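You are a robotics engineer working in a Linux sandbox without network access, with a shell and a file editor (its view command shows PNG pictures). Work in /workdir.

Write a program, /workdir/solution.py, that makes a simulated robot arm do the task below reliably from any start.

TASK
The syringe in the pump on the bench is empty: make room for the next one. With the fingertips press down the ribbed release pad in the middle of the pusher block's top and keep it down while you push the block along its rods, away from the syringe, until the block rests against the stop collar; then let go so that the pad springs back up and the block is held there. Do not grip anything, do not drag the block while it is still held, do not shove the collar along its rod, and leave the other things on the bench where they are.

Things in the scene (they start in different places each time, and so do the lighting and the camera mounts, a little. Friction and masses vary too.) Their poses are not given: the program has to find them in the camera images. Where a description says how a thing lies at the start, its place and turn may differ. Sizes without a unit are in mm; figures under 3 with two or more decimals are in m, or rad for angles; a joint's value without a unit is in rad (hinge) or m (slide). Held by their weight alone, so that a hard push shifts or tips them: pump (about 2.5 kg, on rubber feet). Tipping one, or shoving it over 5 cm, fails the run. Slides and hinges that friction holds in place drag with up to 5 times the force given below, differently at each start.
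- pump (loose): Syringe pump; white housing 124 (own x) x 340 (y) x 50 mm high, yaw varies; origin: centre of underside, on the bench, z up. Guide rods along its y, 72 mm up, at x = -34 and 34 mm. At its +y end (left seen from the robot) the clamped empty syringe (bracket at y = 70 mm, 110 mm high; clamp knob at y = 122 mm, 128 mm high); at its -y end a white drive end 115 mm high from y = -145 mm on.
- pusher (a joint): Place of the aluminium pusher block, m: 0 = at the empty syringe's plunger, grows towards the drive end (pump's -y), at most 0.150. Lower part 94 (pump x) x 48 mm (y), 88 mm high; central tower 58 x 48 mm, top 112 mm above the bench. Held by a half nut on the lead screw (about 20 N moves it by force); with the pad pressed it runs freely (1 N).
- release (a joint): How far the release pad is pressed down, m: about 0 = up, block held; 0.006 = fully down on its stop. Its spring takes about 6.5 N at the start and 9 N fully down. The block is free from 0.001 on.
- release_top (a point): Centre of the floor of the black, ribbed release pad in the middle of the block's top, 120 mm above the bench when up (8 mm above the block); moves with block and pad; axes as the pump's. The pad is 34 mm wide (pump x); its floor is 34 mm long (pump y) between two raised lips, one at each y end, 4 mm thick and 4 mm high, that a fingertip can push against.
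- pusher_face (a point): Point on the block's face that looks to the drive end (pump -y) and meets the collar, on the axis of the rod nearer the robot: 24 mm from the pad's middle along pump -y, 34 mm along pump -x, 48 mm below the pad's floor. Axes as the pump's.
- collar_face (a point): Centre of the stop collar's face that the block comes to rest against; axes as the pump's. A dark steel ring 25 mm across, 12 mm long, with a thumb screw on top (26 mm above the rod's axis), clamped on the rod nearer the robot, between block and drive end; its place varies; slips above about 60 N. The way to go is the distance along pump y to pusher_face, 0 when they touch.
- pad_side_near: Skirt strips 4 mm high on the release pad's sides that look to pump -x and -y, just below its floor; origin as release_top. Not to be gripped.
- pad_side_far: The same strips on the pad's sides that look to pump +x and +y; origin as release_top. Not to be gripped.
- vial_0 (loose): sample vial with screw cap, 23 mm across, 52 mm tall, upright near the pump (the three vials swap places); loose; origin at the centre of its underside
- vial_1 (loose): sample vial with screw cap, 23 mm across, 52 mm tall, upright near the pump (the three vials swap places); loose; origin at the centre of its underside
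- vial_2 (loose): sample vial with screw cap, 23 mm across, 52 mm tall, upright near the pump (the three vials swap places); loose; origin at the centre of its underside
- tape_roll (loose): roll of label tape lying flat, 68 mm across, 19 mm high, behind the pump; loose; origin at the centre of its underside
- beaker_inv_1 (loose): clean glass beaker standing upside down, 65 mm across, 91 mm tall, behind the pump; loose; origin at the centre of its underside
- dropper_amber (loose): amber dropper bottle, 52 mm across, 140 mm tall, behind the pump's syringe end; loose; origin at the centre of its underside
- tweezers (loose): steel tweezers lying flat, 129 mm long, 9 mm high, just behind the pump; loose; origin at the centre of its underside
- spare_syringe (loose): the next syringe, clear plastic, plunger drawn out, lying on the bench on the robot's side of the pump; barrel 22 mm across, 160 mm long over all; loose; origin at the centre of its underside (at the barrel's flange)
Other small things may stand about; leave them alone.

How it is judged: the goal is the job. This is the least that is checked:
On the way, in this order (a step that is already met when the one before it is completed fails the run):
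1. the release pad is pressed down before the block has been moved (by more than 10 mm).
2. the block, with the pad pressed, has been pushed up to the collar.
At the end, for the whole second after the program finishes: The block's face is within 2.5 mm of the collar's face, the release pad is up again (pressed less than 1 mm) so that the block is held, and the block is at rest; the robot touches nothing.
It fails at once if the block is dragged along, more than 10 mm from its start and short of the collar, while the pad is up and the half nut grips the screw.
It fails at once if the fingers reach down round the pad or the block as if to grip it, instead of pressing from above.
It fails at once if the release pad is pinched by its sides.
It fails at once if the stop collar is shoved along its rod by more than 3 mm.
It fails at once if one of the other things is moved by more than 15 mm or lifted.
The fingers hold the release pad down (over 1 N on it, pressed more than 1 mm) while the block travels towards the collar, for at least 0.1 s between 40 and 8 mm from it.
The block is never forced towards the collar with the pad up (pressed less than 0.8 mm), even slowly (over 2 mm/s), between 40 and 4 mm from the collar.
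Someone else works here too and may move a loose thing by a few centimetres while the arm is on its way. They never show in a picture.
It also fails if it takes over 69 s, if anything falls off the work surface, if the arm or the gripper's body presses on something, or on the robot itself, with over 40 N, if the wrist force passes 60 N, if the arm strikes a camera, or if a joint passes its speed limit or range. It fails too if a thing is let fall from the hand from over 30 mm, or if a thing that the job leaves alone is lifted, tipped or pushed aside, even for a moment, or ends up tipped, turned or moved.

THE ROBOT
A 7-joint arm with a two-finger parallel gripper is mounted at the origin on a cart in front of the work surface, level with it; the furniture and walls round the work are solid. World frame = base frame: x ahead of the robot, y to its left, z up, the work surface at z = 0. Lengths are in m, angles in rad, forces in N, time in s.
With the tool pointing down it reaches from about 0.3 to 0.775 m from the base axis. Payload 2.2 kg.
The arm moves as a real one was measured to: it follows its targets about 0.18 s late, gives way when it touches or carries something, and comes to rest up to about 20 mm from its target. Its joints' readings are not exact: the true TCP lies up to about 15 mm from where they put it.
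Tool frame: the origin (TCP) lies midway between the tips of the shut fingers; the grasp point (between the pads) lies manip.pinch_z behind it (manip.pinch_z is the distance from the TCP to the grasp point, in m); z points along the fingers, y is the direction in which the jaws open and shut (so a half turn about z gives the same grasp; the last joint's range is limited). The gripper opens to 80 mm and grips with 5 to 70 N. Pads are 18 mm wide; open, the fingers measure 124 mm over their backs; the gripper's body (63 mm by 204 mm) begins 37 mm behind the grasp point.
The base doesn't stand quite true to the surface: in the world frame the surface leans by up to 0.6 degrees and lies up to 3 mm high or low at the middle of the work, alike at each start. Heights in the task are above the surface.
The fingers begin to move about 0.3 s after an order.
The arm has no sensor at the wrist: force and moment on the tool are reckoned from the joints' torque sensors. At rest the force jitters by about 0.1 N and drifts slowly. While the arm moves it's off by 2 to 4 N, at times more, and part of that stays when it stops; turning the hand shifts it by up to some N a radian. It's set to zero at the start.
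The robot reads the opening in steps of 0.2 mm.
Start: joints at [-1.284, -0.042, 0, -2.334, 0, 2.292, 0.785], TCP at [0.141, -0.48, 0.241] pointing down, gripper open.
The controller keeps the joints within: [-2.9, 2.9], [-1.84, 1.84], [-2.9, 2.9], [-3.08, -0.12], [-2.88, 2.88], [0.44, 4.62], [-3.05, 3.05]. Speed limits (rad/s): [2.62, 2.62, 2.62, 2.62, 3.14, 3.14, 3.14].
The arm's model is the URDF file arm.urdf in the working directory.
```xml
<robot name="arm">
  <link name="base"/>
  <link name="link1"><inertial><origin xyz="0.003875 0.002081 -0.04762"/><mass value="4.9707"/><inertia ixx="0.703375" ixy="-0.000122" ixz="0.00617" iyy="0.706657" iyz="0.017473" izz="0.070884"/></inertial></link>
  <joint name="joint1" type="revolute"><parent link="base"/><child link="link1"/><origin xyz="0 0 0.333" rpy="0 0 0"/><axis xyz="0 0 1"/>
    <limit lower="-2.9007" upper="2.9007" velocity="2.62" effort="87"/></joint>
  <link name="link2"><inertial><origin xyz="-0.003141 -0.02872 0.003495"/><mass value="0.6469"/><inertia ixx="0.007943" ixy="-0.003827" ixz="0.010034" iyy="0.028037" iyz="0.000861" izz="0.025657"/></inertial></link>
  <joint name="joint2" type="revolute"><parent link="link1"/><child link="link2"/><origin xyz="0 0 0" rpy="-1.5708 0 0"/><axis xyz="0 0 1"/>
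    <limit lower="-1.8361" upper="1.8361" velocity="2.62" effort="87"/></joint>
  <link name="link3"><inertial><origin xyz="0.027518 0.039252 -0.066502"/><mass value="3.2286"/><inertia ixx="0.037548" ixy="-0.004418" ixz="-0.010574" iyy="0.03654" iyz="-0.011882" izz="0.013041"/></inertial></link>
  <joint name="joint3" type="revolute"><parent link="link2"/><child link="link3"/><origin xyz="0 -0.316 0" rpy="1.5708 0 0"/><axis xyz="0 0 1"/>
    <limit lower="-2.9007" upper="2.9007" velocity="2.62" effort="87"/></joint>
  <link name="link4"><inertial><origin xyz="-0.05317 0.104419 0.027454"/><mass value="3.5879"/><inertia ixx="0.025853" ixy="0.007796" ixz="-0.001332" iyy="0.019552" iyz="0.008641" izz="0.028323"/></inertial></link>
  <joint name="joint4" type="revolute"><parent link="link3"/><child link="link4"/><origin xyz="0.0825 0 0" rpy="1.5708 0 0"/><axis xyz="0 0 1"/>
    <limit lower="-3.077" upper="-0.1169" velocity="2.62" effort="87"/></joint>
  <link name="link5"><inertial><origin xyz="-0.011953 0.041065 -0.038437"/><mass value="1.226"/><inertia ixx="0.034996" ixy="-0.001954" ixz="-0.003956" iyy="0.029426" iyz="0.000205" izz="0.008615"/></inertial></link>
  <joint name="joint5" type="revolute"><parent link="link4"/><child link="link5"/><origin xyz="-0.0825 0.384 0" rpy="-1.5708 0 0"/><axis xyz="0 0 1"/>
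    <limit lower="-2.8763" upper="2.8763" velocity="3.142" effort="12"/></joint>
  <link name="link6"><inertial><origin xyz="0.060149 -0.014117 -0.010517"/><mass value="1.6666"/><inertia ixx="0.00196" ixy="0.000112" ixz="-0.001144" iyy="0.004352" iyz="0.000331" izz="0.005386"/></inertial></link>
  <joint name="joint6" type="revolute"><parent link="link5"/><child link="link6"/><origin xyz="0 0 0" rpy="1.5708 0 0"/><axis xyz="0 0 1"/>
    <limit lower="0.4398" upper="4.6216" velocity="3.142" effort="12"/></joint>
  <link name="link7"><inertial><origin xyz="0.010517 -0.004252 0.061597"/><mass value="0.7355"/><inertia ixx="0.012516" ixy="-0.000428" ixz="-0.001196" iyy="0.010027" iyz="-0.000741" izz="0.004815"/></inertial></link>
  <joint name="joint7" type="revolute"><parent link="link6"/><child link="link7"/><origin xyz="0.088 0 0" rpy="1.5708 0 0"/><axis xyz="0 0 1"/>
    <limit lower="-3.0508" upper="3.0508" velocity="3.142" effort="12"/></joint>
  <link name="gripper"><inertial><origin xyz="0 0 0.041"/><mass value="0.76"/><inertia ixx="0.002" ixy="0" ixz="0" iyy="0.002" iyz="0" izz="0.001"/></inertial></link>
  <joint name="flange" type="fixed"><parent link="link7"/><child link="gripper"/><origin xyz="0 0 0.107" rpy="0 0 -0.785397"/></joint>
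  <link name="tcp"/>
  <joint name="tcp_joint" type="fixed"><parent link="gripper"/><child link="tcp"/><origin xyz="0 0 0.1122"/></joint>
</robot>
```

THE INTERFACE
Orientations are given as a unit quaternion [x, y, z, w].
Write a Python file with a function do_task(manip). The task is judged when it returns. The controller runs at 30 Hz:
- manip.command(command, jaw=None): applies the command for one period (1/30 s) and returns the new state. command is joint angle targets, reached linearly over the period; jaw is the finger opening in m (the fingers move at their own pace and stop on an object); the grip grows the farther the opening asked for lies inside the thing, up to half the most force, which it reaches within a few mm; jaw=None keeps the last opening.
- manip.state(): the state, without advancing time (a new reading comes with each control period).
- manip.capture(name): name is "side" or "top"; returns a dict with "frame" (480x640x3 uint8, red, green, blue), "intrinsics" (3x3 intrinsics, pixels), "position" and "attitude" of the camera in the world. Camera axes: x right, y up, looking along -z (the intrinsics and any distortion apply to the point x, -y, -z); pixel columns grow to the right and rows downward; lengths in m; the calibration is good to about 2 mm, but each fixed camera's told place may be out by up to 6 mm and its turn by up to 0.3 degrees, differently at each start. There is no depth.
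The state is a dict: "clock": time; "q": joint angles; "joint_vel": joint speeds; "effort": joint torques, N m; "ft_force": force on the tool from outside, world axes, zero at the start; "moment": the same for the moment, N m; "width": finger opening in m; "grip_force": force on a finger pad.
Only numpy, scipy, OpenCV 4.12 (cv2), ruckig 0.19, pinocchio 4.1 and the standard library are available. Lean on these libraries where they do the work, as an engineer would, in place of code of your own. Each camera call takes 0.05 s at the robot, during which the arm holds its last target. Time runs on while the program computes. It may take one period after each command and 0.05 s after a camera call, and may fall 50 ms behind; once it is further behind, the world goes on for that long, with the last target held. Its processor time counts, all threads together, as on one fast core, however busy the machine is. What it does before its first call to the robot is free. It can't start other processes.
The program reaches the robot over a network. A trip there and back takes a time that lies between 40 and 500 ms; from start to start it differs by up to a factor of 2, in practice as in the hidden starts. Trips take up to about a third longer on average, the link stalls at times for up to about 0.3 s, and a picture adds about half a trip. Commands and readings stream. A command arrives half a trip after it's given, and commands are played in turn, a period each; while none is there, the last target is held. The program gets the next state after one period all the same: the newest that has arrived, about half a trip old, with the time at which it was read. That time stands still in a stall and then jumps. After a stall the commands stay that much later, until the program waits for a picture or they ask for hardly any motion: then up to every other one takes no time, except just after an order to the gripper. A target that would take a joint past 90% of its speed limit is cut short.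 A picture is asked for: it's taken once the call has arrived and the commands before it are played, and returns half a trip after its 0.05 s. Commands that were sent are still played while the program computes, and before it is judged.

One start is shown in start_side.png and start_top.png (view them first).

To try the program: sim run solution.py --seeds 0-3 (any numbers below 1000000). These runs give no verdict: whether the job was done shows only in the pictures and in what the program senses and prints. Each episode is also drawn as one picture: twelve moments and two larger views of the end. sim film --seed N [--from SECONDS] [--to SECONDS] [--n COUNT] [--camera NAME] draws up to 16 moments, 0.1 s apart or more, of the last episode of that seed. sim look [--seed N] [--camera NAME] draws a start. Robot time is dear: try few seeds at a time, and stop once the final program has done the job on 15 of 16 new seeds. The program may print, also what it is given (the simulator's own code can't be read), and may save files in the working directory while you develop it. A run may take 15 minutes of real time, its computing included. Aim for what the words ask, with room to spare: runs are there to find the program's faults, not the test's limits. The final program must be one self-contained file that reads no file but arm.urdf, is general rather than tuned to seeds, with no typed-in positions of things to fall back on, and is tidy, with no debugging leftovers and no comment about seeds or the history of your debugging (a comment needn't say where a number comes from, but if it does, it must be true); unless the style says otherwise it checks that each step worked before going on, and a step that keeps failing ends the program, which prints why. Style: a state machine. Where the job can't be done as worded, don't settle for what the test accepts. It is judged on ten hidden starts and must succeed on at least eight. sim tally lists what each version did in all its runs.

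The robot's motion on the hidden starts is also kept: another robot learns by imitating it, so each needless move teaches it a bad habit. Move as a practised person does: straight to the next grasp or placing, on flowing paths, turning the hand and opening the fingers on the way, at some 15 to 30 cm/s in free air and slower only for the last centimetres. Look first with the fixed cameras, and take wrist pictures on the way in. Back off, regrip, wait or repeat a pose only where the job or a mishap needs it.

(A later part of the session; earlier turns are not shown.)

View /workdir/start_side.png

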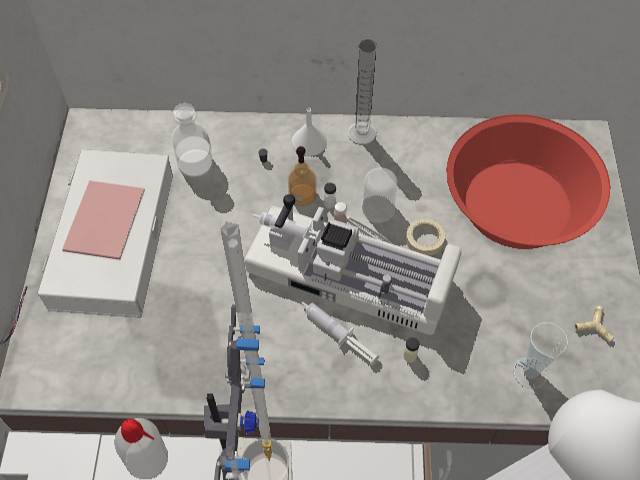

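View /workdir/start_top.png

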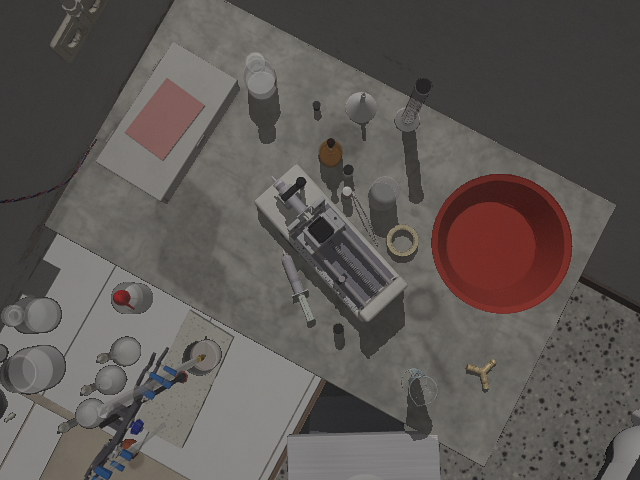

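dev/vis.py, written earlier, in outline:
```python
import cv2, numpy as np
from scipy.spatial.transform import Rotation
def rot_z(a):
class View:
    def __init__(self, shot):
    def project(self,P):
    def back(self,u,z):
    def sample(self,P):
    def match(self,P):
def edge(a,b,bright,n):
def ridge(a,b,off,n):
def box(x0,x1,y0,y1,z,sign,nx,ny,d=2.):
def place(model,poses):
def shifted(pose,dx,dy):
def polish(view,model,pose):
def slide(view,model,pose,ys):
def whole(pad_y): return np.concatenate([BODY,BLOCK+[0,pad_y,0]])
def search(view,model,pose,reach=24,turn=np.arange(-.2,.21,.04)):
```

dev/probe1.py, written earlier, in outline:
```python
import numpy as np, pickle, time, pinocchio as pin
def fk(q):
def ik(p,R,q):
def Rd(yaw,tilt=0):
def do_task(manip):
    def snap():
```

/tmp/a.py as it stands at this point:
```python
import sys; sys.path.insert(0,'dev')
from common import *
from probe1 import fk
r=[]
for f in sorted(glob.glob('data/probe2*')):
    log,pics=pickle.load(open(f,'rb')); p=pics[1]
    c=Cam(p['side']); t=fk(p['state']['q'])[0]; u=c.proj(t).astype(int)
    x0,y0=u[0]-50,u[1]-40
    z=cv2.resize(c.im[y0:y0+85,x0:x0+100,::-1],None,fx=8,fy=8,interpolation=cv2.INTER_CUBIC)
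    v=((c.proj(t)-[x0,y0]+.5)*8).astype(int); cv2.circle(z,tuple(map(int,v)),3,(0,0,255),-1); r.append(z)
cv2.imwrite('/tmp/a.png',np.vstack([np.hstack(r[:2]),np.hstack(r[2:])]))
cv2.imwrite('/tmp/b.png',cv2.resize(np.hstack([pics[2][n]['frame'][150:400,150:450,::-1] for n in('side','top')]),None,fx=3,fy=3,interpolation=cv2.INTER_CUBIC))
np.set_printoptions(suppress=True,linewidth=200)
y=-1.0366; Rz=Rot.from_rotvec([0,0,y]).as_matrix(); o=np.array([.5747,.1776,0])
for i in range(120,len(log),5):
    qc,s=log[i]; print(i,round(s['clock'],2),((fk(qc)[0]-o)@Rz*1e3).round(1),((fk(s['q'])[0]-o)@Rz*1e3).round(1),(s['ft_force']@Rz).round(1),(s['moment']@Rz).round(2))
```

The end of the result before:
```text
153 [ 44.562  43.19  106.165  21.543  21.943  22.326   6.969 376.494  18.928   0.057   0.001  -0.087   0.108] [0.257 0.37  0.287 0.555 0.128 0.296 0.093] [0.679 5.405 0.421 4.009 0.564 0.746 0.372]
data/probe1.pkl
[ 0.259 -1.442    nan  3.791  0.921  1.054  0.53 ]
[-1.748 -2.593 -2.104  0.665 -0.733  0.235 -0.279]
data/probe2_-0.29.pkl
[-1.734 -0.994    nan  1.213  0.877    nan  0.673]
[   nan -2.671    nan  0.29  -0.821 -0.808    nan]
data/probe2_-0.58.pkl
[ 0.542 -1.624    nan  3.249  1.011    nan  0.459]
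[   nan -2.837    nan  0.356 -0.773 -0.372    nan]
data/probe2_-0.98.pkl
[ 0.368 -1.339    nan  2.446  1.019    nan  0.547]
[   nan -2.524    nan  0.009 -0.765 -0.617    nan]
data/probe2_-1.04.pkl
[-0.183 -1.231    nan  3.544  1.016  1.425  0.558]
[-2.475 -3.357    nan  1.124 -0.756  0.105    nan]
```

```bash
cd /workdir; cat > /tmp/a.py <<'E'
import sys,time,pickle,glob; sys.path.insert(0,'dev')
from vis import *
from probe1 import fk
fs=sorted(glob.glob('data/grab*'))
def rect(c,o,z,xr,yr,res):
    xs=np.arange(xr[1],xr[0],-res); ys=np.arange(yr[1],yr[0],-res)
    X,Y=np.meshgrid(xs,ys,indexing='ij')
    P=np.stack([X,Y,X*0+z],-1)@rot_z(o[2]).T+[o[0],o[1],0]; u=c.project(P).astype(np.float32)
    return cv2.remap(c.im,u[...,0],u[...,1],cv2.INTER_CUBIC)
rows=[]
for f in fs:
    d=pickle.load(open(f,'rb')); t,s=View(d['top']),View(d['side'])
    pose,py,sc=find(t); ps,ss=search(s,whole(py),pose)
    r=[]
    for v,p in((t,pose),(s,ps)):
        im=rect(v,p,.072,(-.06,0),(-.15,.02),.0002)[:,:,::-1]; r.append(cv2.convertScaleAbs(im,alpha=235/np.percentile(im,99)))
    rows.append(np.hstack(r))
cv2.imwrite('/tmp/a.png',np.vstack(rows))
for f in sorted(glob.glob('data/probe2*')):
    log,pics=pickle.load(open(f,'rb')); pose,py,sc=find(View(pics[0]['top']))
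    print(search(View(pics[0]['side']),whole(py),pose),search(View(pics[1]['side']),whole(py),pose))
E
python /tmp/a.py
```

View /tmp/a.png

```text
(array([ 0.48116356,  0.14541411, -0.28859265]), np.float32(0.6124335)) (array([ 0.48174879,  0.14508094, -0.27259265]), np.float32(0.5336033))
(array([ 0.57917433,  0.11654693, -0.55059265]), np.float32(0.5731194)) (array([ 0.57992433,  0.11629693, -0.56109265]), np.float32(0.5106979))
(array([ 0.54351805,  0.1230812 , -0.95609265]), np.float32(0.6780331)) (array([ 0.54326805,  0.1235812 , -0.95909265]), np.float32(0.6754495))
(array([ 0.55716405,  0.17994836, -1.01859265]), np.float32(0.6271338)) (array([ 0.55591405,  0.18069836, -1.02309265]), np.float32(0.5439734))
```

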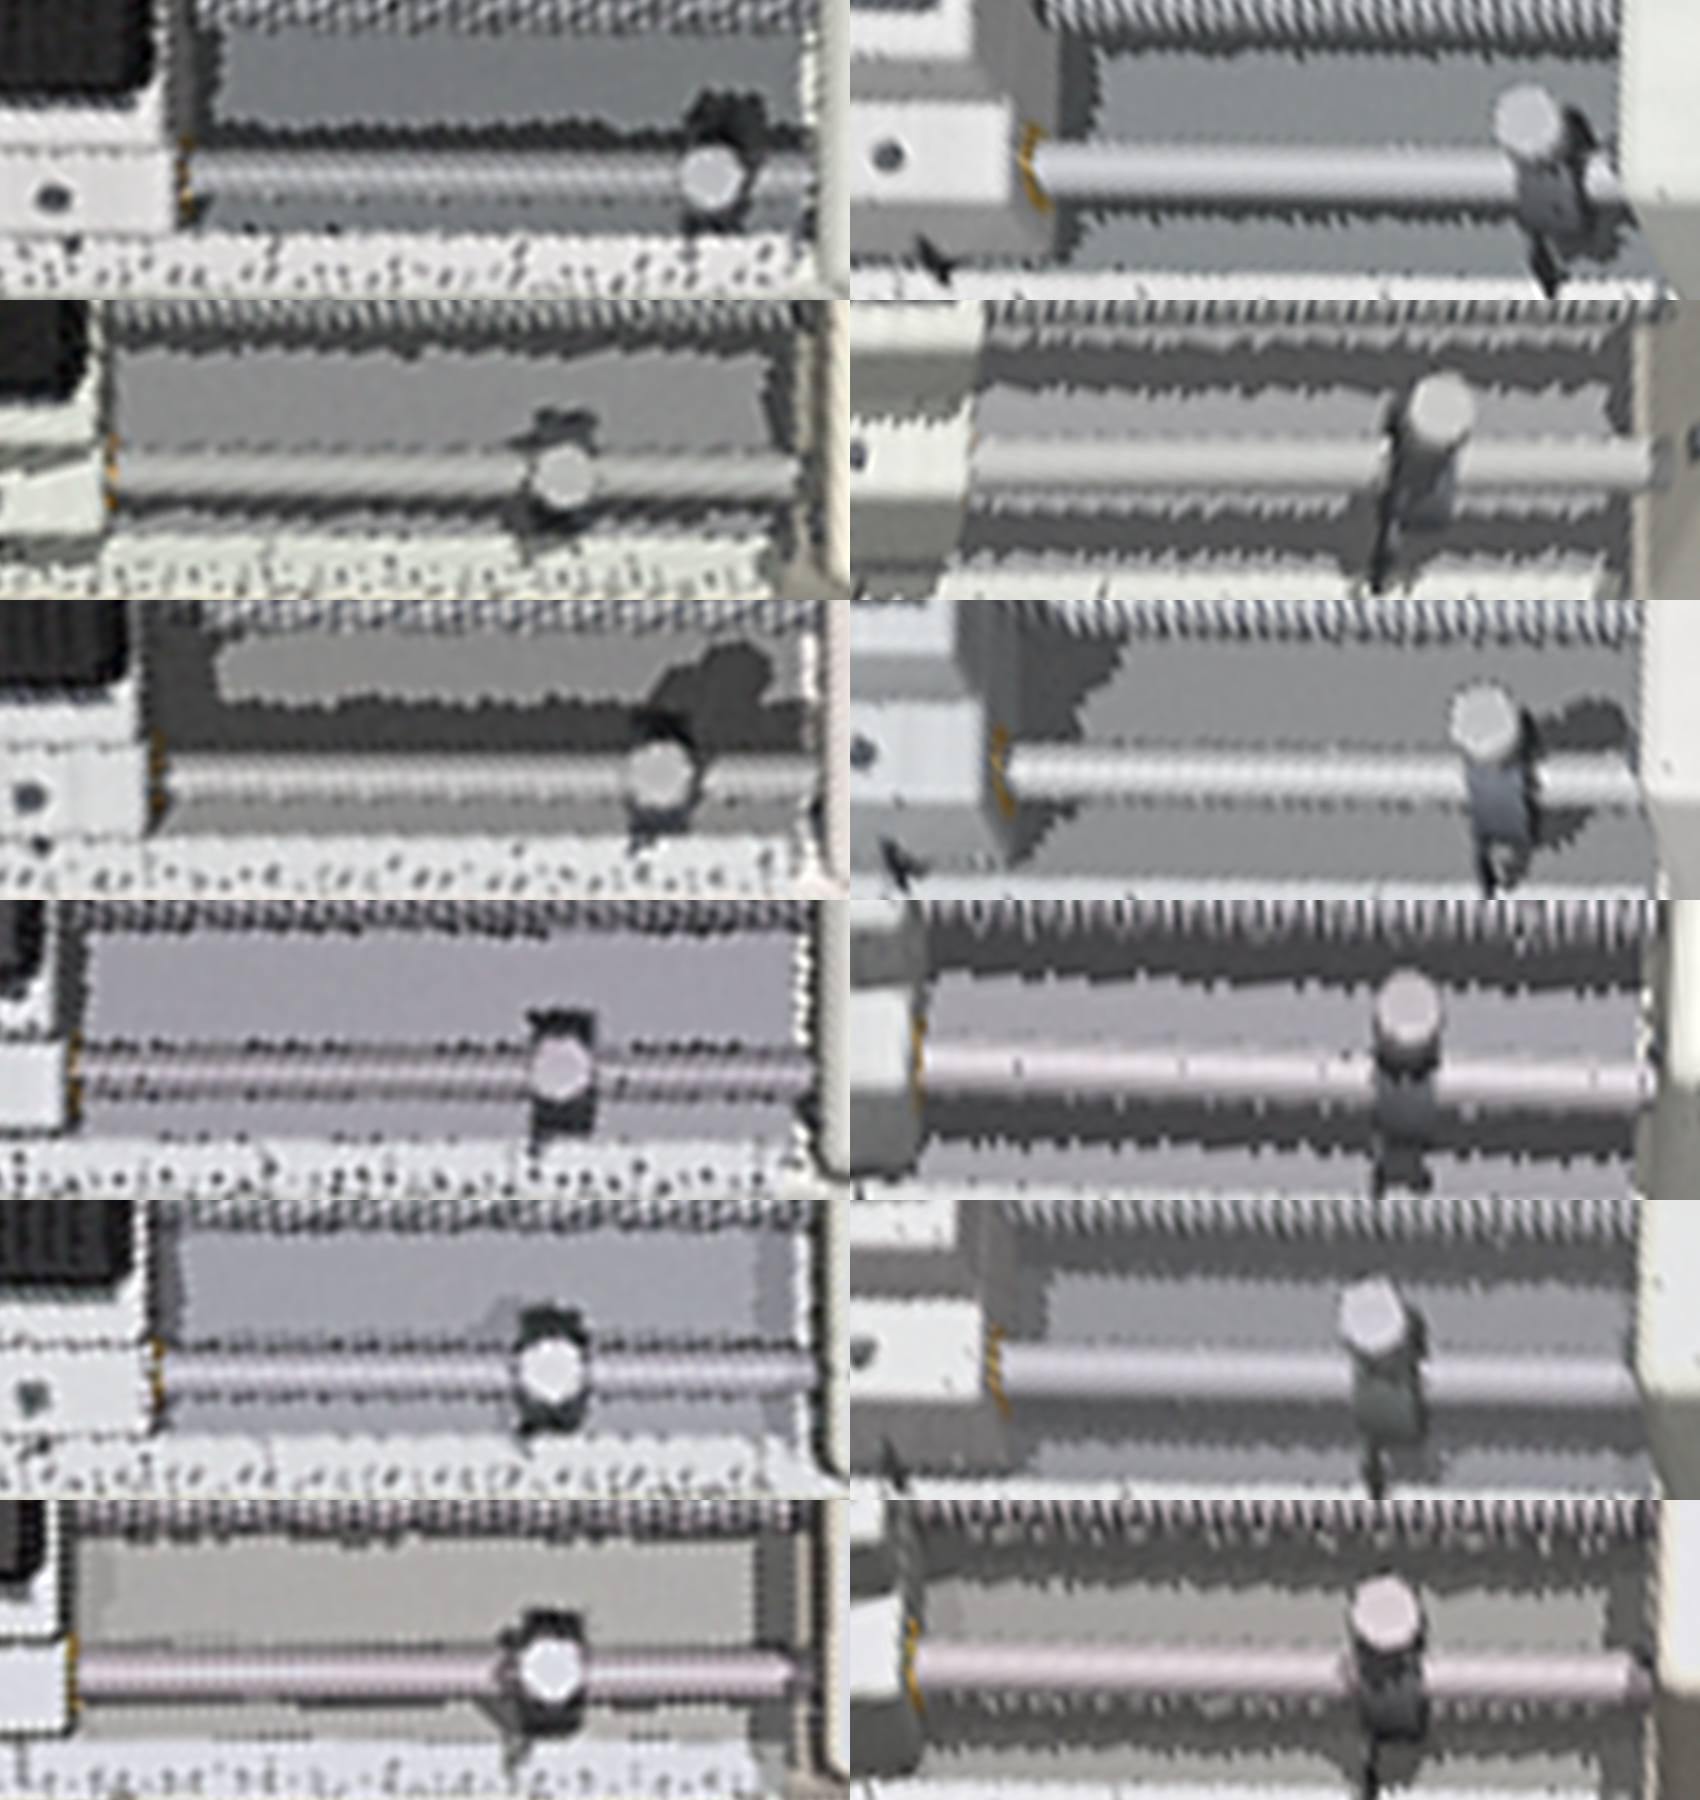

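```bash
cd /workdir; cat > solution.py <<'E'
"""Run a syringe pump's pusher block back to its stop collar.

States: LOOK -> APPROACH -> SIGHT -> PRESS -> SLIDE -> RELEASE -> CHECK.

The pump is found by fitting a model of its edges to the pictures. Above the pad the hand is
tilted so that the side camera sees fingertips and pad together, which cancels the errors of the
camera's mount and of the joints' readings. The arm's own softness sets the contact forces.
"""
import cv2
import numpy as np
import pinocchio as pin
import ruckig
from scipy.spatial.transform import Rotation

MM = 1e-3
DT = 1 / 30
UP = np.array([0.0, 0.0, 1.0])

PAD_HEIGHT = 0.120
PAD_STROKE = 0.006
PAD_TO_COLLAR = 0.030       # pad's middle to collar's middle, block against the collar
GAP_TOLERANCE = 0.0025

HOVER = 0.085               # fingertips above the pad for sighting
SIGHT_TILT = 0.36
CLEAR = 0.070               # fingertips above the pad after letting go
SLOW_ZONE = 0.018
TOUCH_SPEED = 0.045
CREEP_SPEED = 0.025
PRESS_FORCE = 16.0
SLIDE_FORCE = 9.0           # offsets the friction of the joints and the block
SEAT_FORCE = 4.0            # keeps the block on the collar while the pad comes up
BUMP_FORCE = 22.0

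MIN_PUMP_MATCH = 0.3
MIN_COLLAR_MATCH = 0.3
MIN_TIP_MATCH = 0.5
MAX_MISHAPS = 3
LAST_RETRY_TIME = 50.0


class Abort(Exception):
    """The job cannot go on."""


# ---------------------------------------------------------------------------------------------
# Appearance models. A model is an array (n, 2, 3) of probes: pairs of points of which the first
# should look brighter than the second. They are written in mm and kept in m.

def edge(start, end, to_bright, count):
    """Probes across a straight edge."""
    points = np.linspace(start, end, count)
    return np.stack([points + to_bright, points - np.array(to_bright)], axis=1) * MM


def ridge(start, end, across, count):
    """Probes on a bright line and to both sides of it."""
    points = np.linspace(start, end, count)
    return np.concatenate([np.stack([points, points + side * np.array(across)], axis=1)
                           for side in (1, -1)]) * MM


def patch(xs, ys, z, inward, counts):
    """Probes round a level rectangle: bright if `inward` is positive, dark if negative."""
    (x0, x1), (y0, y1), (nx, ny) = xs, ys, counts
    return np.concatenate([edge((x0 + 3, y0, z), (x1 - 3, y0, z), (0, inward, 0), nx),
                           edge((x0 + 3, y1, z), (x1 - 3, y1, z), (0, -inward, 0), nx),
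                           edge((x0, y0 + 3, z), (x0, y1 - 3, z), (inward, 0, 0), ny),
                           edge((x1, y0 + 3, z), (x1, y1 - 3, z), (-inward, 0, 0), ny)])


def disc(centre, bright_radius, dark_radius, count):
    """Probes round a level disc."""
    angles = np.arange(count) * 2 * np.pi / count
    rays = np.stack([np.cos(angles), np.sin(angles), 0 * angles], axis=1)
    return (np.stack([rays * bright_radius, rays * dark_radius], axis=1) + centre) * MM


HOUSING = np.concatenate([
    edge((-55, 169, 50), (55, 169, 50), (0, -3, 0), 8),             # deck's end
    edge((-61, 80, 49), (-61, 160, 49), (3, 0, 0), 6),              # deck's sides
    edge((61, 80, 49), (61, 160, 49), (-3, 0, 0), 6),
    edge((-46.5, -135, 51), (-46.5, 40, 51), (-2, 0, 0), 14),       # scale beside the channel
    ridge((-34, -130, 72), (-34, -25, 72), (7, 0, 0), 10),          # guide rods
    ridge((34, -130, 72), (34, -25, 72), (7, 0, 0), 10),
    patch((-55, 55), (-167.5, -145), 114, 2.5, (10, 3)),            # drive end
    patch((-16, 40), (116.5, 129), 118, -2, (8, 1)),                # clamp lever
    ridge((-45, 70, 110), (-20, 70, 110), (0, 7, 0), 3),            # bracket
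    ridge((45, 70, 110), (20, 70, 110), (0, 7, 0), 3)])
FRONT_PANEL = np.concatenate([
    edge((-62, 36, 39), (-62, 80, 39), (0, 0, 6), 6),               # display
    edge((-62, 36, 17), (-62, 80, 17), (0, 0, -6), 6),
    edge((-62, 84, 24), (-62, 84, 32), (0, 4, 0), 2),
    edge((-62, -69, 25), (-62, -133, 25), (0, 2, 0), 9)])           # vents
# The block's models have their origin at pump y = the pad's middle, the collar's at its middle.
PAD = patch((-18, 18), (-21.5, 21.5), 120, -2, (8, 8))
SHOULDER = np.concatenate([
    edge((-45, -24, 88), (-31, -24, 88), (0, 2, 0), 4),
    edge((-45, 24, 88), (-31, 24, 88), (0, -2, 0), 4),
    edge((-47, -20, 88), (-47, 20, 88), (2.5, 0, 0), 4),
    disc((-39, 0, 88), 5, 1, 8)])                                   # screw
BLOCK = np.concatenate([PAD, SHOULDER])
COLLAR = np.concatenate([
    disc((-34, 0, 98), 4.5, 8.5, 12),                               # thumb screw
    edge((-45, 6, 78), (-41, 6, 82), (0, 3, 0), 4),                 # ring
    edge((-45, -6, 78), (-41, -6, 82), (0, -3, 0), 4)])
# Tool frame: the shut fingers' dark rubber tips between their light shanks.
FINGERTIPS = np.concatenate(
    [edge((-9, 7.8 * s, -16), (-9, 7.8 * s, -2), (0, 2 * s, 0), 6) for s in (1, -1)]
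    + [edge((-6, 7.8 * s, -18), (7, 7.8 * s, -18), (0, 2 * s, 0), 4) for s in (1, -1)]
    + [edge((-9, -6, 0), (-9, 6, 0), (0, 0, 2.5), 5),
       edge((9, -5, -18), (9, 5, -18), (3, 0, 0), 4)])


# ---------------------------------------------------------------------------------------------
# Vision. A pump's pose is (x, y, yaw).

class View:
    """One picture and its camera."""

    def __init__(self, shot):
        self.origin = np.asarray(shot["position"], float)
        axes = Rotation.from_quat(shot["attitude"]).as_matrix() @ np.diag([1.0, -1.0, -1.0])
        self.to_pixel = np.asarray(shot["intrinsics"], float) @ axes.T
        grey = shot["frame"].astype(np.float32).mean(axis=2)
        self.level = np.log(cv2.GaussianBlur(grey, (0, 0), 0.6) + 8)

    def project(self, points):
        pixels = (points - self.origin) @ self.to_pixel.T
        return pixels[..., :2] / pixels[..., 2:]

    def at_height(self, pixel, z):
        ray = np.linalg.solve(self.to_pixel, [*pixel, 1.0])
        return self.origin + ray * (z - self.origin[2]) / ray[2]

    def sample(self, pixels):
        grid = pixels.astype(np.float32).reshape(len(pixels), -1, 2)
        levels = cv2.remap(self.level, grid, None, cv2.INTER_LINEAR,
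                           borderMode=cv2.BORDER_REPLICATE)
        return levels.reshape(pixels.shape[:-1])

    def match(self, pixels):
        """Score, -1 to 1, for each of several projections (k, n, 2, 2) of a model."""
        levels = self.sample(pixels)
        return np.tanh((levels[..., 0] - levels[..., 1]) / 0.35).mean(axis=-1)

    def best_shift(self, probes, reach, step):
        """The shift in pixels that best lays world probes on the picture, and its score."""
        span = np.arange(-reach, reach + step / 2, step)
        shifts = np.stack(np.meshgrid(span, span), axis=-1).reshape(-1, 2).astype(np.float32)
        scores = self.match(self.project(probes).astype(np.float32) + shifts[:, None, None])
        return shifts[scores.argmax()], scores.max()


def place(model, poses):
    """World probes (k, n, 2, 3) of a pump-frame model at each of k poses."""
    px, py, yaw = np.atleast_2d(poses).T[..., None, None]
    x, y, z = np.moveaxis(model, -1, 0)
    cos, sin = np.cos(yaw), np.sin(yaw)
    return np.stack(np.broadcast_arrays(px + cos * x - sin * y, py + sin * x + cos * y, z), -1)


def along(pose, y):
    """The pose or poses moved by y along the pump's own y."""
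    return pose + np.multiply.outer(y, [-np.sin(pose[2]), np.cos(pose[2]), 0.0])


def pump_model(pad_y, with_front):
    parts = [HOUSING, BLOCK + [0, pad_y, 0]] + ([FRONT_PANEL] if with_front else [])
    return np.concatenate(parts)


def polish(view, model, pose):
    """Climb to the nearest best pose; returns it and its score."""
    moves = np.stack(np.meshgrid(*[[-1.0, 0.0, 1.0]] * 3), axis=-1).reshape(-1, 3)
    for size in (2, 2, 1, 1, 1, 0.5, 0.5, 0.25):
        poses = pose + moves * size * [MM, MM, 0.006]
        scores = view.match(view.project(place(model, poses)))
        pose = poses[scores.argmax()]
    return pose, scores.max()


def track_pump(view, model, guess, reach, turn):
    """The best pose within `reach` pixels and `turn` rad of a guess, and its score."""
    found = []
    for yaw in guess[2] + np.arange(-turn, turn + 0.01, 0.05):
        shift, score = view.best_shift(place(model[::2], [*guess[:2], yaw])[0], reach, 1.5)
        middle = view.project(np.array([*guess[:2], 0.08]))
        found.append((score, (*view.at_height(middle + shift, 0.08)[:2], yaw)))
    fits = [polish(view, model, np.array(pose)) for _, pose in sorted(found)[-2:]]
    return max(fits, key=lambda fit: fit[1])


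def scan(view, model, pose, ys):
    """Scores of a part at each of several places along the pump's y."""
    return view.match(view.project(place(model, along(pose, ys))))


def find_pump(top):
    """Pose, pad's pump y and score, from the top view alone: try the darkest pad-sized spots."""
    cell = 2 * MM
    plane = np.stack(np.meshgrid(np.arange(0.2, 0.85, cell), np.arange(-0.5, 0.5, cell),
                                 [PAD_HEIGHT], indexing="ij"), axis=-1)[:, :, 0]
    radius = np.hypot(*np.mgrid[-14:15, -14:15]) * cell
    spot, ring = radius < 0.016, (radius > 0.022) & (radius < 0.028)
    darkness = cv2.filter2D(top.sample(top.project(plane)), -1,
                            ring / ring.sum() - spot / spot.sum())
    peaks = darkness == cv2.dilate(darkness, np.ones((15, 15)))
    spots = plane[peaks][np.argsort(-darkness[peaks])[:10]]

    poses = np.array([(x, y, yaw) for x, y, _ in spots for yaw in np.arange(-np.pi, np.pi, 0.04)])
    rough = (pump_model(0.02, False) - [0, 0.02, 0])[::2]
    poses = poses[np.argsort(-top.match(top.project(place(rough, poses))))[:40]]
    pad_ys = np.arange(-0.12, 0.045, 2 * MM)
    scores = np.array([scan(top, HOUSING[::2], pose, -pad_ys) for pose in poses])
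    i, j = np.unravel_index(scores.argmax(), scores.shape)

    pose, _ = polish(top, HOUSING, along(poses[i], -pad_ys[j]))
    pad_ys = pad_ys[j] + np.arange(-8, 8, 0.25) * MM
    pad_y = pad_ys[scan(top, BLOCK, pose, pad_ys).argmax()]
    pose, score = polish(top, pump_model(pad_y, False), pose)
    return pose, pad_y, score


def find_fingertips(view, position, rotation):
    """Where the camera sees the TCP, taken to be at the height read, and the match's score."""
    probes = FINGERTIPS @ rotation.T
    for reach, step in ((20, 1.0), (1.5, 0.25)):
        shift, score = view.best_shift(probes + position, reach, step)
        position = view.at_height(view.project(position) + shift, position[2])
    return position, score


# ---------------------------------------------------------------------------------------------
# Motion

def profile(length, speed, acceleration, end_speed=0.0):
    """Distance covered at each control period of a jerk-limited move from rest."""
    plan = ruckig.InputParameter(1)
    plan.current_position, plan.target_position = [0.0], [length]
    plan.target_velocity = [end_speed]
    plan.max_velocity, plan.max_acceleration = [speed], [acceleration]
    plan.max_jerk = [5 * acceleration]
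    path = ruckig.Trajectory(1)
    ruckig.Ruckig(1).calculate(plan, path)
    times = np.linspace(0, path.duration, int(np.ceil(path.duration / DT)) + 1)[1:]
    return np.array([path.at_time(t)[0][0] for t in times])


def ease(share):
    share = np.clip(share, 0.0, 1.0)
    return share * share * (3 - 2 * share)


def blend(start, end, share):
    """The rotation `share` of the way from one rotation to another."""
    return start @ pin.exp3(share * pin.log3(start.T @ end))


def upright(yaw):
    """Fingers down, jaws along the y of a pump that stands at this yaw."""
    return pin.exp3(yaw * UP) @ np.diag([1.0, -1.0, -1.0])


class Arm:
    """Streams tool poses and forces as joint targets, and keeps the readings."""

    JOINT_STIFFNESS = np.array([42.0, 35.0, 50.0, 23.0, 28.0, 23.0, 8.0])
    TOOL_STIFFNESS = np.array([390.0] * 3 + [17.0] * 3)
    FREE_JOINTS = [0, 1, 3, 4, 5, 6]    # the third joint stays put

    def __init__(self, manip):
        self.model = pin.buildModelFromUrdf("arm.urdf")
        self.data = self.model.createData()
        self.tcp, self.flange = self.model.getFrameId("tcp"), self.model.getFrameId("gripper")
        self.manip = manip
        self.times, self.positions, self.forces = [], [], []
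        self.read(manip.state())
        self.q = np.array(manip.state()["q"], float)
        self.goal_position, self.goal_rotation = self.position, self.rotation
        self.goal_force = np.zeros(3)

    def pose_at(self, q):
        pin.framesForwardKinematics(self.model, self.data, q)
        frame = self.data.oMf[self.tcp]
        return frame.translation.copy(), frame.rotation.copy()

    def jacobian(self, frame):
        return pin.computeFrameJacobian(self.model, self.data, self.q, frame,
                                        pin.LOCAL_WORLD_ALIGNED)

    def read(self, state):
        self.position, self.rotation = self.pose_at(np.asarray(state["q"], float))
        self.force, self.width = np.asarray(state["ft_force"], float), state["width"]
        if not self.times or state["clock"] > self.times[-1]:
            self.times.append(state["clock"])
            self.positions.append(self.position)
            self.forces.append(self.force)

    def step(self, position, rotation, force=(0.0, 0.0, 0.0)):
        """One period, fingers shut: be at this pose and exert this force there."""
        self.goal_position, self.goal_rotation = position, rotation
        self.goal_force = np.asarray(force, float)
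        for _ in range(3):
            here, facing = self.pose_at(self.q)
            error = np.concatenate([position - here, pin.log3(rotation @ facing.T)])
            self.q[self.FREE_JOINTS] += np.linalg.solve(
                self.jacobian(self.tcp)[:, self.FREE_JOINTS], error)
        flange = self.jacobian(self.flange)
        stiffness = np.diag(self.JOINT_STIFFNESS) + flange.T * self.TOOL_STIFFNESS @ flange
        lead = np.linalg.solve(stiffness, self.jacobian(self.tcp)[:3].T @ self.goal_force)
        self.read(self.manip.command(self.q + lead, jaw=0.0))

    def move(self, position, rotation, speed):
        """A straight move through free air, ending once the arm has caught up."""
        start, facing = self.goal_position, self.goal_rotation
        length = np.linalg.norm(position - start)
        turn = np.linalg.norm(pin.log3(facing.T @ rotation))
        length = max(length, 0.2 * turn, MM)
        for share in np.append(profile(length, speed, 0.6) / length, np.ones(8)):
            self.step(start + share * (position - start), blend(facing, rotation, ease(share)))
            if np.linalg.norm(self.force) > BUMP_FORCE + PRESS_FORCE * (share < 0.9) * self.touching:
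                raise Abort("the hand ran into something")

    touching = False

    def look(self, camera):
        view = View(self.manip.capture(camera))
        self.read(self.manip.state())
        return view

    def recent(self, seconds):
        """Index of the reading taken at least this long before the newest."""
        return max(np.searchsorted(self.times, self.times[-1] - seconds, side="right") - 1, 0)

    def steady_force(self):
        return np.mean(self.forces[self.recent(0.08):], axis=0)

    def is_still(self, direction, seconds=0.15):
        return abs((self.position - self.positions[self.recent(seconds)]) @ direction) < 0.5 * MM


# ---------------------------------------------------------------------------------------------
# The job

class Job:
    """Each state is a method that returns the next state, or None when the job is done."""

    def __init__(self, manip):
        self.arm = Arm(manip)
        self.mishaps = 0
        self.pump = None            # pose as the side camera sees it
        self.yaw = None             # the pump's yaw by both cameras
        self.pad_y = None           # pad's and collar's middles, pump y
        self.collar_y = None
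        self.camera = None          # the side camera's position
        self.reading_error = np.zeros(3)    # TCP as read minus TCP as seen
        self.free_force = None      # force read with nothing touched
        self.trouble = None         # what went wrong in the present attempt
        self.seated = False         # the block was felt to stop where the collar was seen

    def run(self):
        state = self.look
        while state:
            state = state()

    def retry(self, state, why):
        self.mishaps += 1
        if self.mishaps > MAX_MISHAPS or self.arm.times[-1] > LAST_RETRY_TIME:
            raise Abort(why)
        print(f"Trying again: {why}.")
        return state

    def pad(self):
        """The pad's floor, in the arm's readings."""
        return np.array([*along(self.pump, self.pad_y)[:2], PAD_HEIGHT]) + self.reading_error

    def way(self):
        """Direction in which the block has to go."""
        return np.array([np.sin(self.yaw), -np.cos(self.yaw), 0.0])

    def gap(self):
        return self.pad_y - self.collar_y - PAD_TO_COLLAR

    def look(self):
        """Find the pump, its pad and its collar."""
        top, side = self.arm.look("top"), self.arm.look("side")
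        pose, self.pad_y, top_score = find_pump(top)
        self.pump, side_score = track_pump(side, pump_model(self.pad_y, True), pose, 18, 0.0)
        if min(top_score, side_score) < MIN_PUMP_MATCH:
            return self.retry(self.look, "the pump was not found")
        self.yaw = (2 * pose[2] + self.pump[2]) / 3
        self.camera = side.origin

        ys = np.arange(-0.138, self.pad_y - PAD_TO_COLLAR + 5 * MM, 0.25 * MM)
        scores = (scan(top, COLLAR, pose, ys) + scan(side, COLLAR, self.pump, ys)) / 2
        if scores.max() < MIN_COLLAR_MATCH:
            return self.retry(self.look, "the collar was not found")
        self.collar_y = ys[scores.argmax()]
        return self.approach

    def approach(self):
        """Go above the pad, shutting the fingers and leaning the hand away from the camera."""
        pad = self.pad()
        axis = np.cross(UP, pad - self.camera)
        lean = pin.exp3(SIGHT_TILT * axis / np.linalg.norm(axis))
        self.arm.move(pad + HOVER * UP, lean @ upright(self.yaw), speed=0.28)
        return self.sight

    def sight(self):
        """See the fingertips and the pump, which may have been moved, in one picture."""
        arm = self.arm
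        side = arm.look("side")
        if arm.width > 3 * MM:
            return self.retry(self.approach, "the fingers are not shut")
        model = pump_model(self.pad_y, True)
        pose, score = track_pump(side, model, self.pump, 42, 0.2)
        if score < MIN_PUMP_MATCH:
            return self.retry(self.approach, "the pump is not to be seen under the hand")
        if np.linalg.norm((pose - self.pump) * [1, 1, 0.15]) > 4 * MM:
            print("The pump has been moved.")
            self.yaw = pose[2]
        self.pump = pose
        tips, score = find_fingertips(side, arm.position, arm.rotation)
        if score < MIN_TIP_MATCH:
            return self.retry(self.approach, "the fingertips are not to be seen")
        self.reading_error = arm.position - tips
        return self.press

    def press(self):
        """Come down on the pad, righting the hand on the way, and press it to its stop."""
        arm, pad, rotation = self.arm, self.pad(), upright(self.yaw)
        start, facing, first = arm.goal_position, arm.goal_rotation, len(arm.times) - 1
        self.trouble, self.seated = None, False

        above = pad + SLOW_ZONE * UP
        drops = profile(start[2] - above[2], 0.15, 0.25, TOUCH_SPEED)
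        for k, drop in enumerate(drops, 1):
            share = ease(k / len(drops))
            position = start + share * (above - start)
            position[2] = start[2] - drop
            arm.step(position, blend(facing, rotation, share))
        for drop in np.arange(TOUCH_SPEED * DT, SLOW_ZONE + PAD_STROKE, TOUCH_SPEED * DT):
            arm.step(above - drop * UP, rotation)
        self.free_force = np.median(arm.forces[first:], axis=0)

        position = pad - PAD_STROKE * UP
        for force in np.linspace(0, PRESS_FORCE, 16)[1:]:
            arm.step(position, rotation, -force * UP)
        for k in range(75):
            if arm.is_still(UP) and (arm.steady_force() - self.free_force)[2] > 11.0:
                break
            if arm.position[2] < pad[2] - 0.025:
                break
            if k > 18:
                position = position - 0.012 * DT * UP
            arm.step(position, rotation, -PRESS_FORCE * UP)

        loads = np.array(arm.forces[first:])[:, 2] - self.free_force[2]
        touch = first + np.flatnonzero(loads < 4.0)[-1]
        stroke = arm.positions[touch][2] - arm.position[2]
        if (arm.steady_force() - self.free_force)[2] <= 11.0:
            self.trouble = "the fingers did not meet the pad"
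        elif stroke < 2 * MM:
            self.trouble = "what the fingers met did not give way"
        return self.release if self.trouble else self.slide

    def slide(self):
        """Keep the pad down and run the block along its rods until it stops."""
        arm, way, gap = self.arm, self.way(), self.gap()
        origin, start, rotation = arm.position, arm.goal_position, arm.goal_rotation
        run = profile(max(gap - 0.010, 0.005), 0.09, 0.15, CREEP_SPEED)
        creep = np.arange(run[-1], gap + 0.035, CREEP_SPEED * DT)[1:]
        drags = []
        for k, distance in enumerate(np.concatenate([run, creep, np.full(20, creep[-1])]), 1):
            share = ease(k * DT / 0.4)
            arm.step(start + share * (origin - start) + distance * way, rotation,
                     share * SLIDE_FORCE * way - PRESS_FORCE * UP)
            force = arm.steady_force() - self.free_force
            to_go = gap - (arm.position - origin) @ way
            if force[2] < 6.0 or abs(arm.position[2] - origin[2]) > 0.008:
                self.trouble = "the fingers lost the pad"
                break
            if to_go > 0.008 or not drags:
                drags.append(-force @ way)
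                if arm.is_still(way) and drags[-1] > 14.0:
                    self.trouble = "the block stuck short of the collar"
                    break
            elif arm.is_still(way) and -force @ way > np.median(drags) + 3.0:
                self.seated = abs(to_go) < 0.006
                break
        return self.release

    def release(self):
        """Ease off, leaning the block on the collar until the pad is up, and lift away."""
        arm = self.arm
        start, rotation, force = arm.goal_position, arm.goal_rotation, arm.goal_force
        rest = arm.position
        lean = SEAT_FORCE * self.way() * (self.trouble is None)
        lifts = np.append(np.zeros(8), profile(CLEAR, 0.18, 0.5))
        for k, lift in enumerate(np.append(lifts, np.full(8, CLEAR)), 1):
            share = ease(k * DT / 0.45)
            arm.step(start + share * (rest - start) + lift * UP, rotation,
                     (1 - share) * force + share * (1 - ease(lift / CLEAR)) * lean)
        return self.check

    def check(self):
        """See where the block stands, and make sure that the hand is free."""
        arm = self.arm
        side = arm.look("side")
        if arm.position[2] < self.pad()[2] + 0.03:
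            raise Abort("the hand did not come clear of the pad")
        model = np.concatenate([HOUSING, FRONT_PANEL, COLLAR + [0, self.collar_y, 0]])
        pose, pump_score = track_pump(side, model, self.pump, 6 if self.seated else 42, 0.05)
        ys = np.arange(self.collar_y + PAD_TO_COLLAR - 0.008, 0.045, 0.25 * MM)
        scores = scan(side, SHOULDER, pose, ys)
        if pump_score > MIN_PUMP_MATCH and scores.max() > 0.3:
            self.pump, self.pad_y = pose, ys[scores.argmax()]
            if self.gap() < GAP_TOLERANCE:
                print(f"Done: the block is seen {self.gap() / MM:.1f} mm from the collar.")
                return None
        elif self.seated:
            print("Done: the block was felt to stop at the collar; the camera cannot see it.")
            return None
        return self.retry(self.approach, self.trouble or "the block is not at the collar")


def do_task(manip):
    try:
        Job(manip).run()
    except Abort as reason:
        print(f"Stopped: {reason}.")
E
cat > /tmp/a.py <<'E'
import sys,time,pickle,glob; sys.path.insert(0,'dev'); sys.path.insert(0,'.')
from solution import *
from probe1 import fk
for f in sorted(glob.glob('data/grab*')):
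    d=pickle.load(open(f,'rb')); t,s=View(d['top']),View(d['side'])
    t0=time.time(); pose,py,sc=find_pump(t); t1=time.time(); ps,ss=track_pump(s,pump_model(py,True),pose,18,0); t2=time.time()
    ys=np.arange(-.138,py-.025,.00025); a,b=scan(t,COLLAR,pose,ys),scan(s,COLLAR,ps,ys); c=(a+b)/2; far=np.abs(ys-ys[c.argmax()])>.006
    yy=np.arange(-.01,.05,.00025)
    print(pose.round(4),round(sc,2),ps.round(4),round(ss,2),'dyaw %.3f'%(ps[2]-pose[2]),'pad',(np.array([py,yy[scan(s,PAD,ps,yy).argmax()],yy[scan(s,SHOULDER,ps,yy).argmax()]])*1e3).round(1),'col',(ys[[a.argmax(),b.argmax()]]*1e3).round(1),np.round([a.max(),b.max(),c[far].max()],2),round(t1-t0,2),round(t2-t1,2))
r=[]
for f in sorted(glob.glob('data/probe2*')):
    log,pics=pickle.load(open(f,'rb')); pose,py,sc=find_pump(View(pics[0]['top'])); s=View(pics[1]['side'])
    t0=time.time(); x=track_pump(s,pump_model(py,True),pose,42,.2); t1=time.time()
    p,R=fk(pics[1]['state']['q']); tip,sc=find_fingertips(s,p,R); print(x,(p-tip)*1e3,sc,t1-t0,time.time()-t1)
    u=s.project(tip).astype(int); x0,y0=u[0]-25,u[1]-28
    z=cv2.resize(pics[1]['side']['frame'][y0:y0+45,x0:x0+50,::-1],None,fx=16,fy=16,interpolation=cv2.INTER_CUBIC)
    for pr in (s.project(FINGERTIPS@R.T+tip)-[x0,y0]+.5)*16:
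        cv2.circle(z,tuple(map(int,pr[0])),3,(0,255,0),-1);cv2.circle(z,tuple(map(int,pr[1])),3,(0,0,255),-1)
    r.append(z)
cv2.imwrite('/tmp/a.png',np.vstack([np.hstack(r[:2]),np.hstack(r[2:])]))
E
python /tmp/a.py
```

View /tmp/a.png

```text
[ 0.5686  0.1741 -1.0441] 0.78 [ 0.5561  0.1797 -1.0276] 0.68 dyaw 0.017 pad [6.8 6.5 7. ] col [-122.8 -121.8] [0.84 0.55 0.29] 0.08 0.01
[ 0.4787  0.155  -0.2911] 0.79 [ 0.4807  0.1445 -0.2806] 0.62 dyaw 0.011 pad [21.5 23.3 22.5] col [-91.7 -90. ] [0.7  0.8  0.31] 0.08 0.01
[ 0.5424  0.1162 -0.9816] 0.76 [ 0.5429  0.1236 -0.9651] 0.74 dyaw 0.017 pad [12.8 12.5 13.3] col [-111.7 -111.5] [0.84 0.61 0.22] 0.08 0.01
[ 0.5773  0.1146 -0.5786] 0.59 [ 0.5788  0.1166 -0.5681] 0.62 dyaw 0.010 pad [32.  29.5 30.5] col [-91.7 -91.5] [0.86 0.7  0.19] 0.08 0.01
[ 0.5329  0.0885 -0.9906] 0.65 [ 0.5346  0.0878 -0.9711] 0.69 dyaw 0.019 pad [12.8 12.8 13.5] col [-89.5 -89.5] [0.9  0.65 0.19] 0.07 0.01
[ 0.5327  0.0908 -0.8246] 0.67 [ 0.533   0.0915 -0.8096] 0.7 dyaw 0.015 pad [32.  29.5 30.8] col [-88.7 -89. ] [0.9  0.83 0.33] 0.08 0.01
(array([ 0.48067376,  0.14429265, -0.27859265]), np.float32(0.53915787)) [ 1.23094145e+01 -3.59996128e+00 -2.77555756e-14] 0.74167174 0.07796978950500488 0.0018644332885742188
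(array([ 0.5788316 ,  0.11656806, -0.56509265]), np.float32(0.5634561)) [ 7.22844596e+00 -5.08489375e+00  8.32667268e-14] 0.9157786 0.07570528984069824 0.0016450881958007812
(array([ 0.54260753,  0.12331713, -0.96959265]), np.float32(0.74868023)) [ 1.88397390e+00 -1.36086290e+01 -2.77555756e-14] 0.8495573 0.08138704299926758 0.0017516613006591797
(array([ 0.55605149,  0.17979019, -1.02709265]), np.float32(0.6276769)) [ 1.63518187e+01 -1.19416748e+01 -2.77555756e-14] 0.7685603 0.09092187881469727 0.0018079280853271484
```

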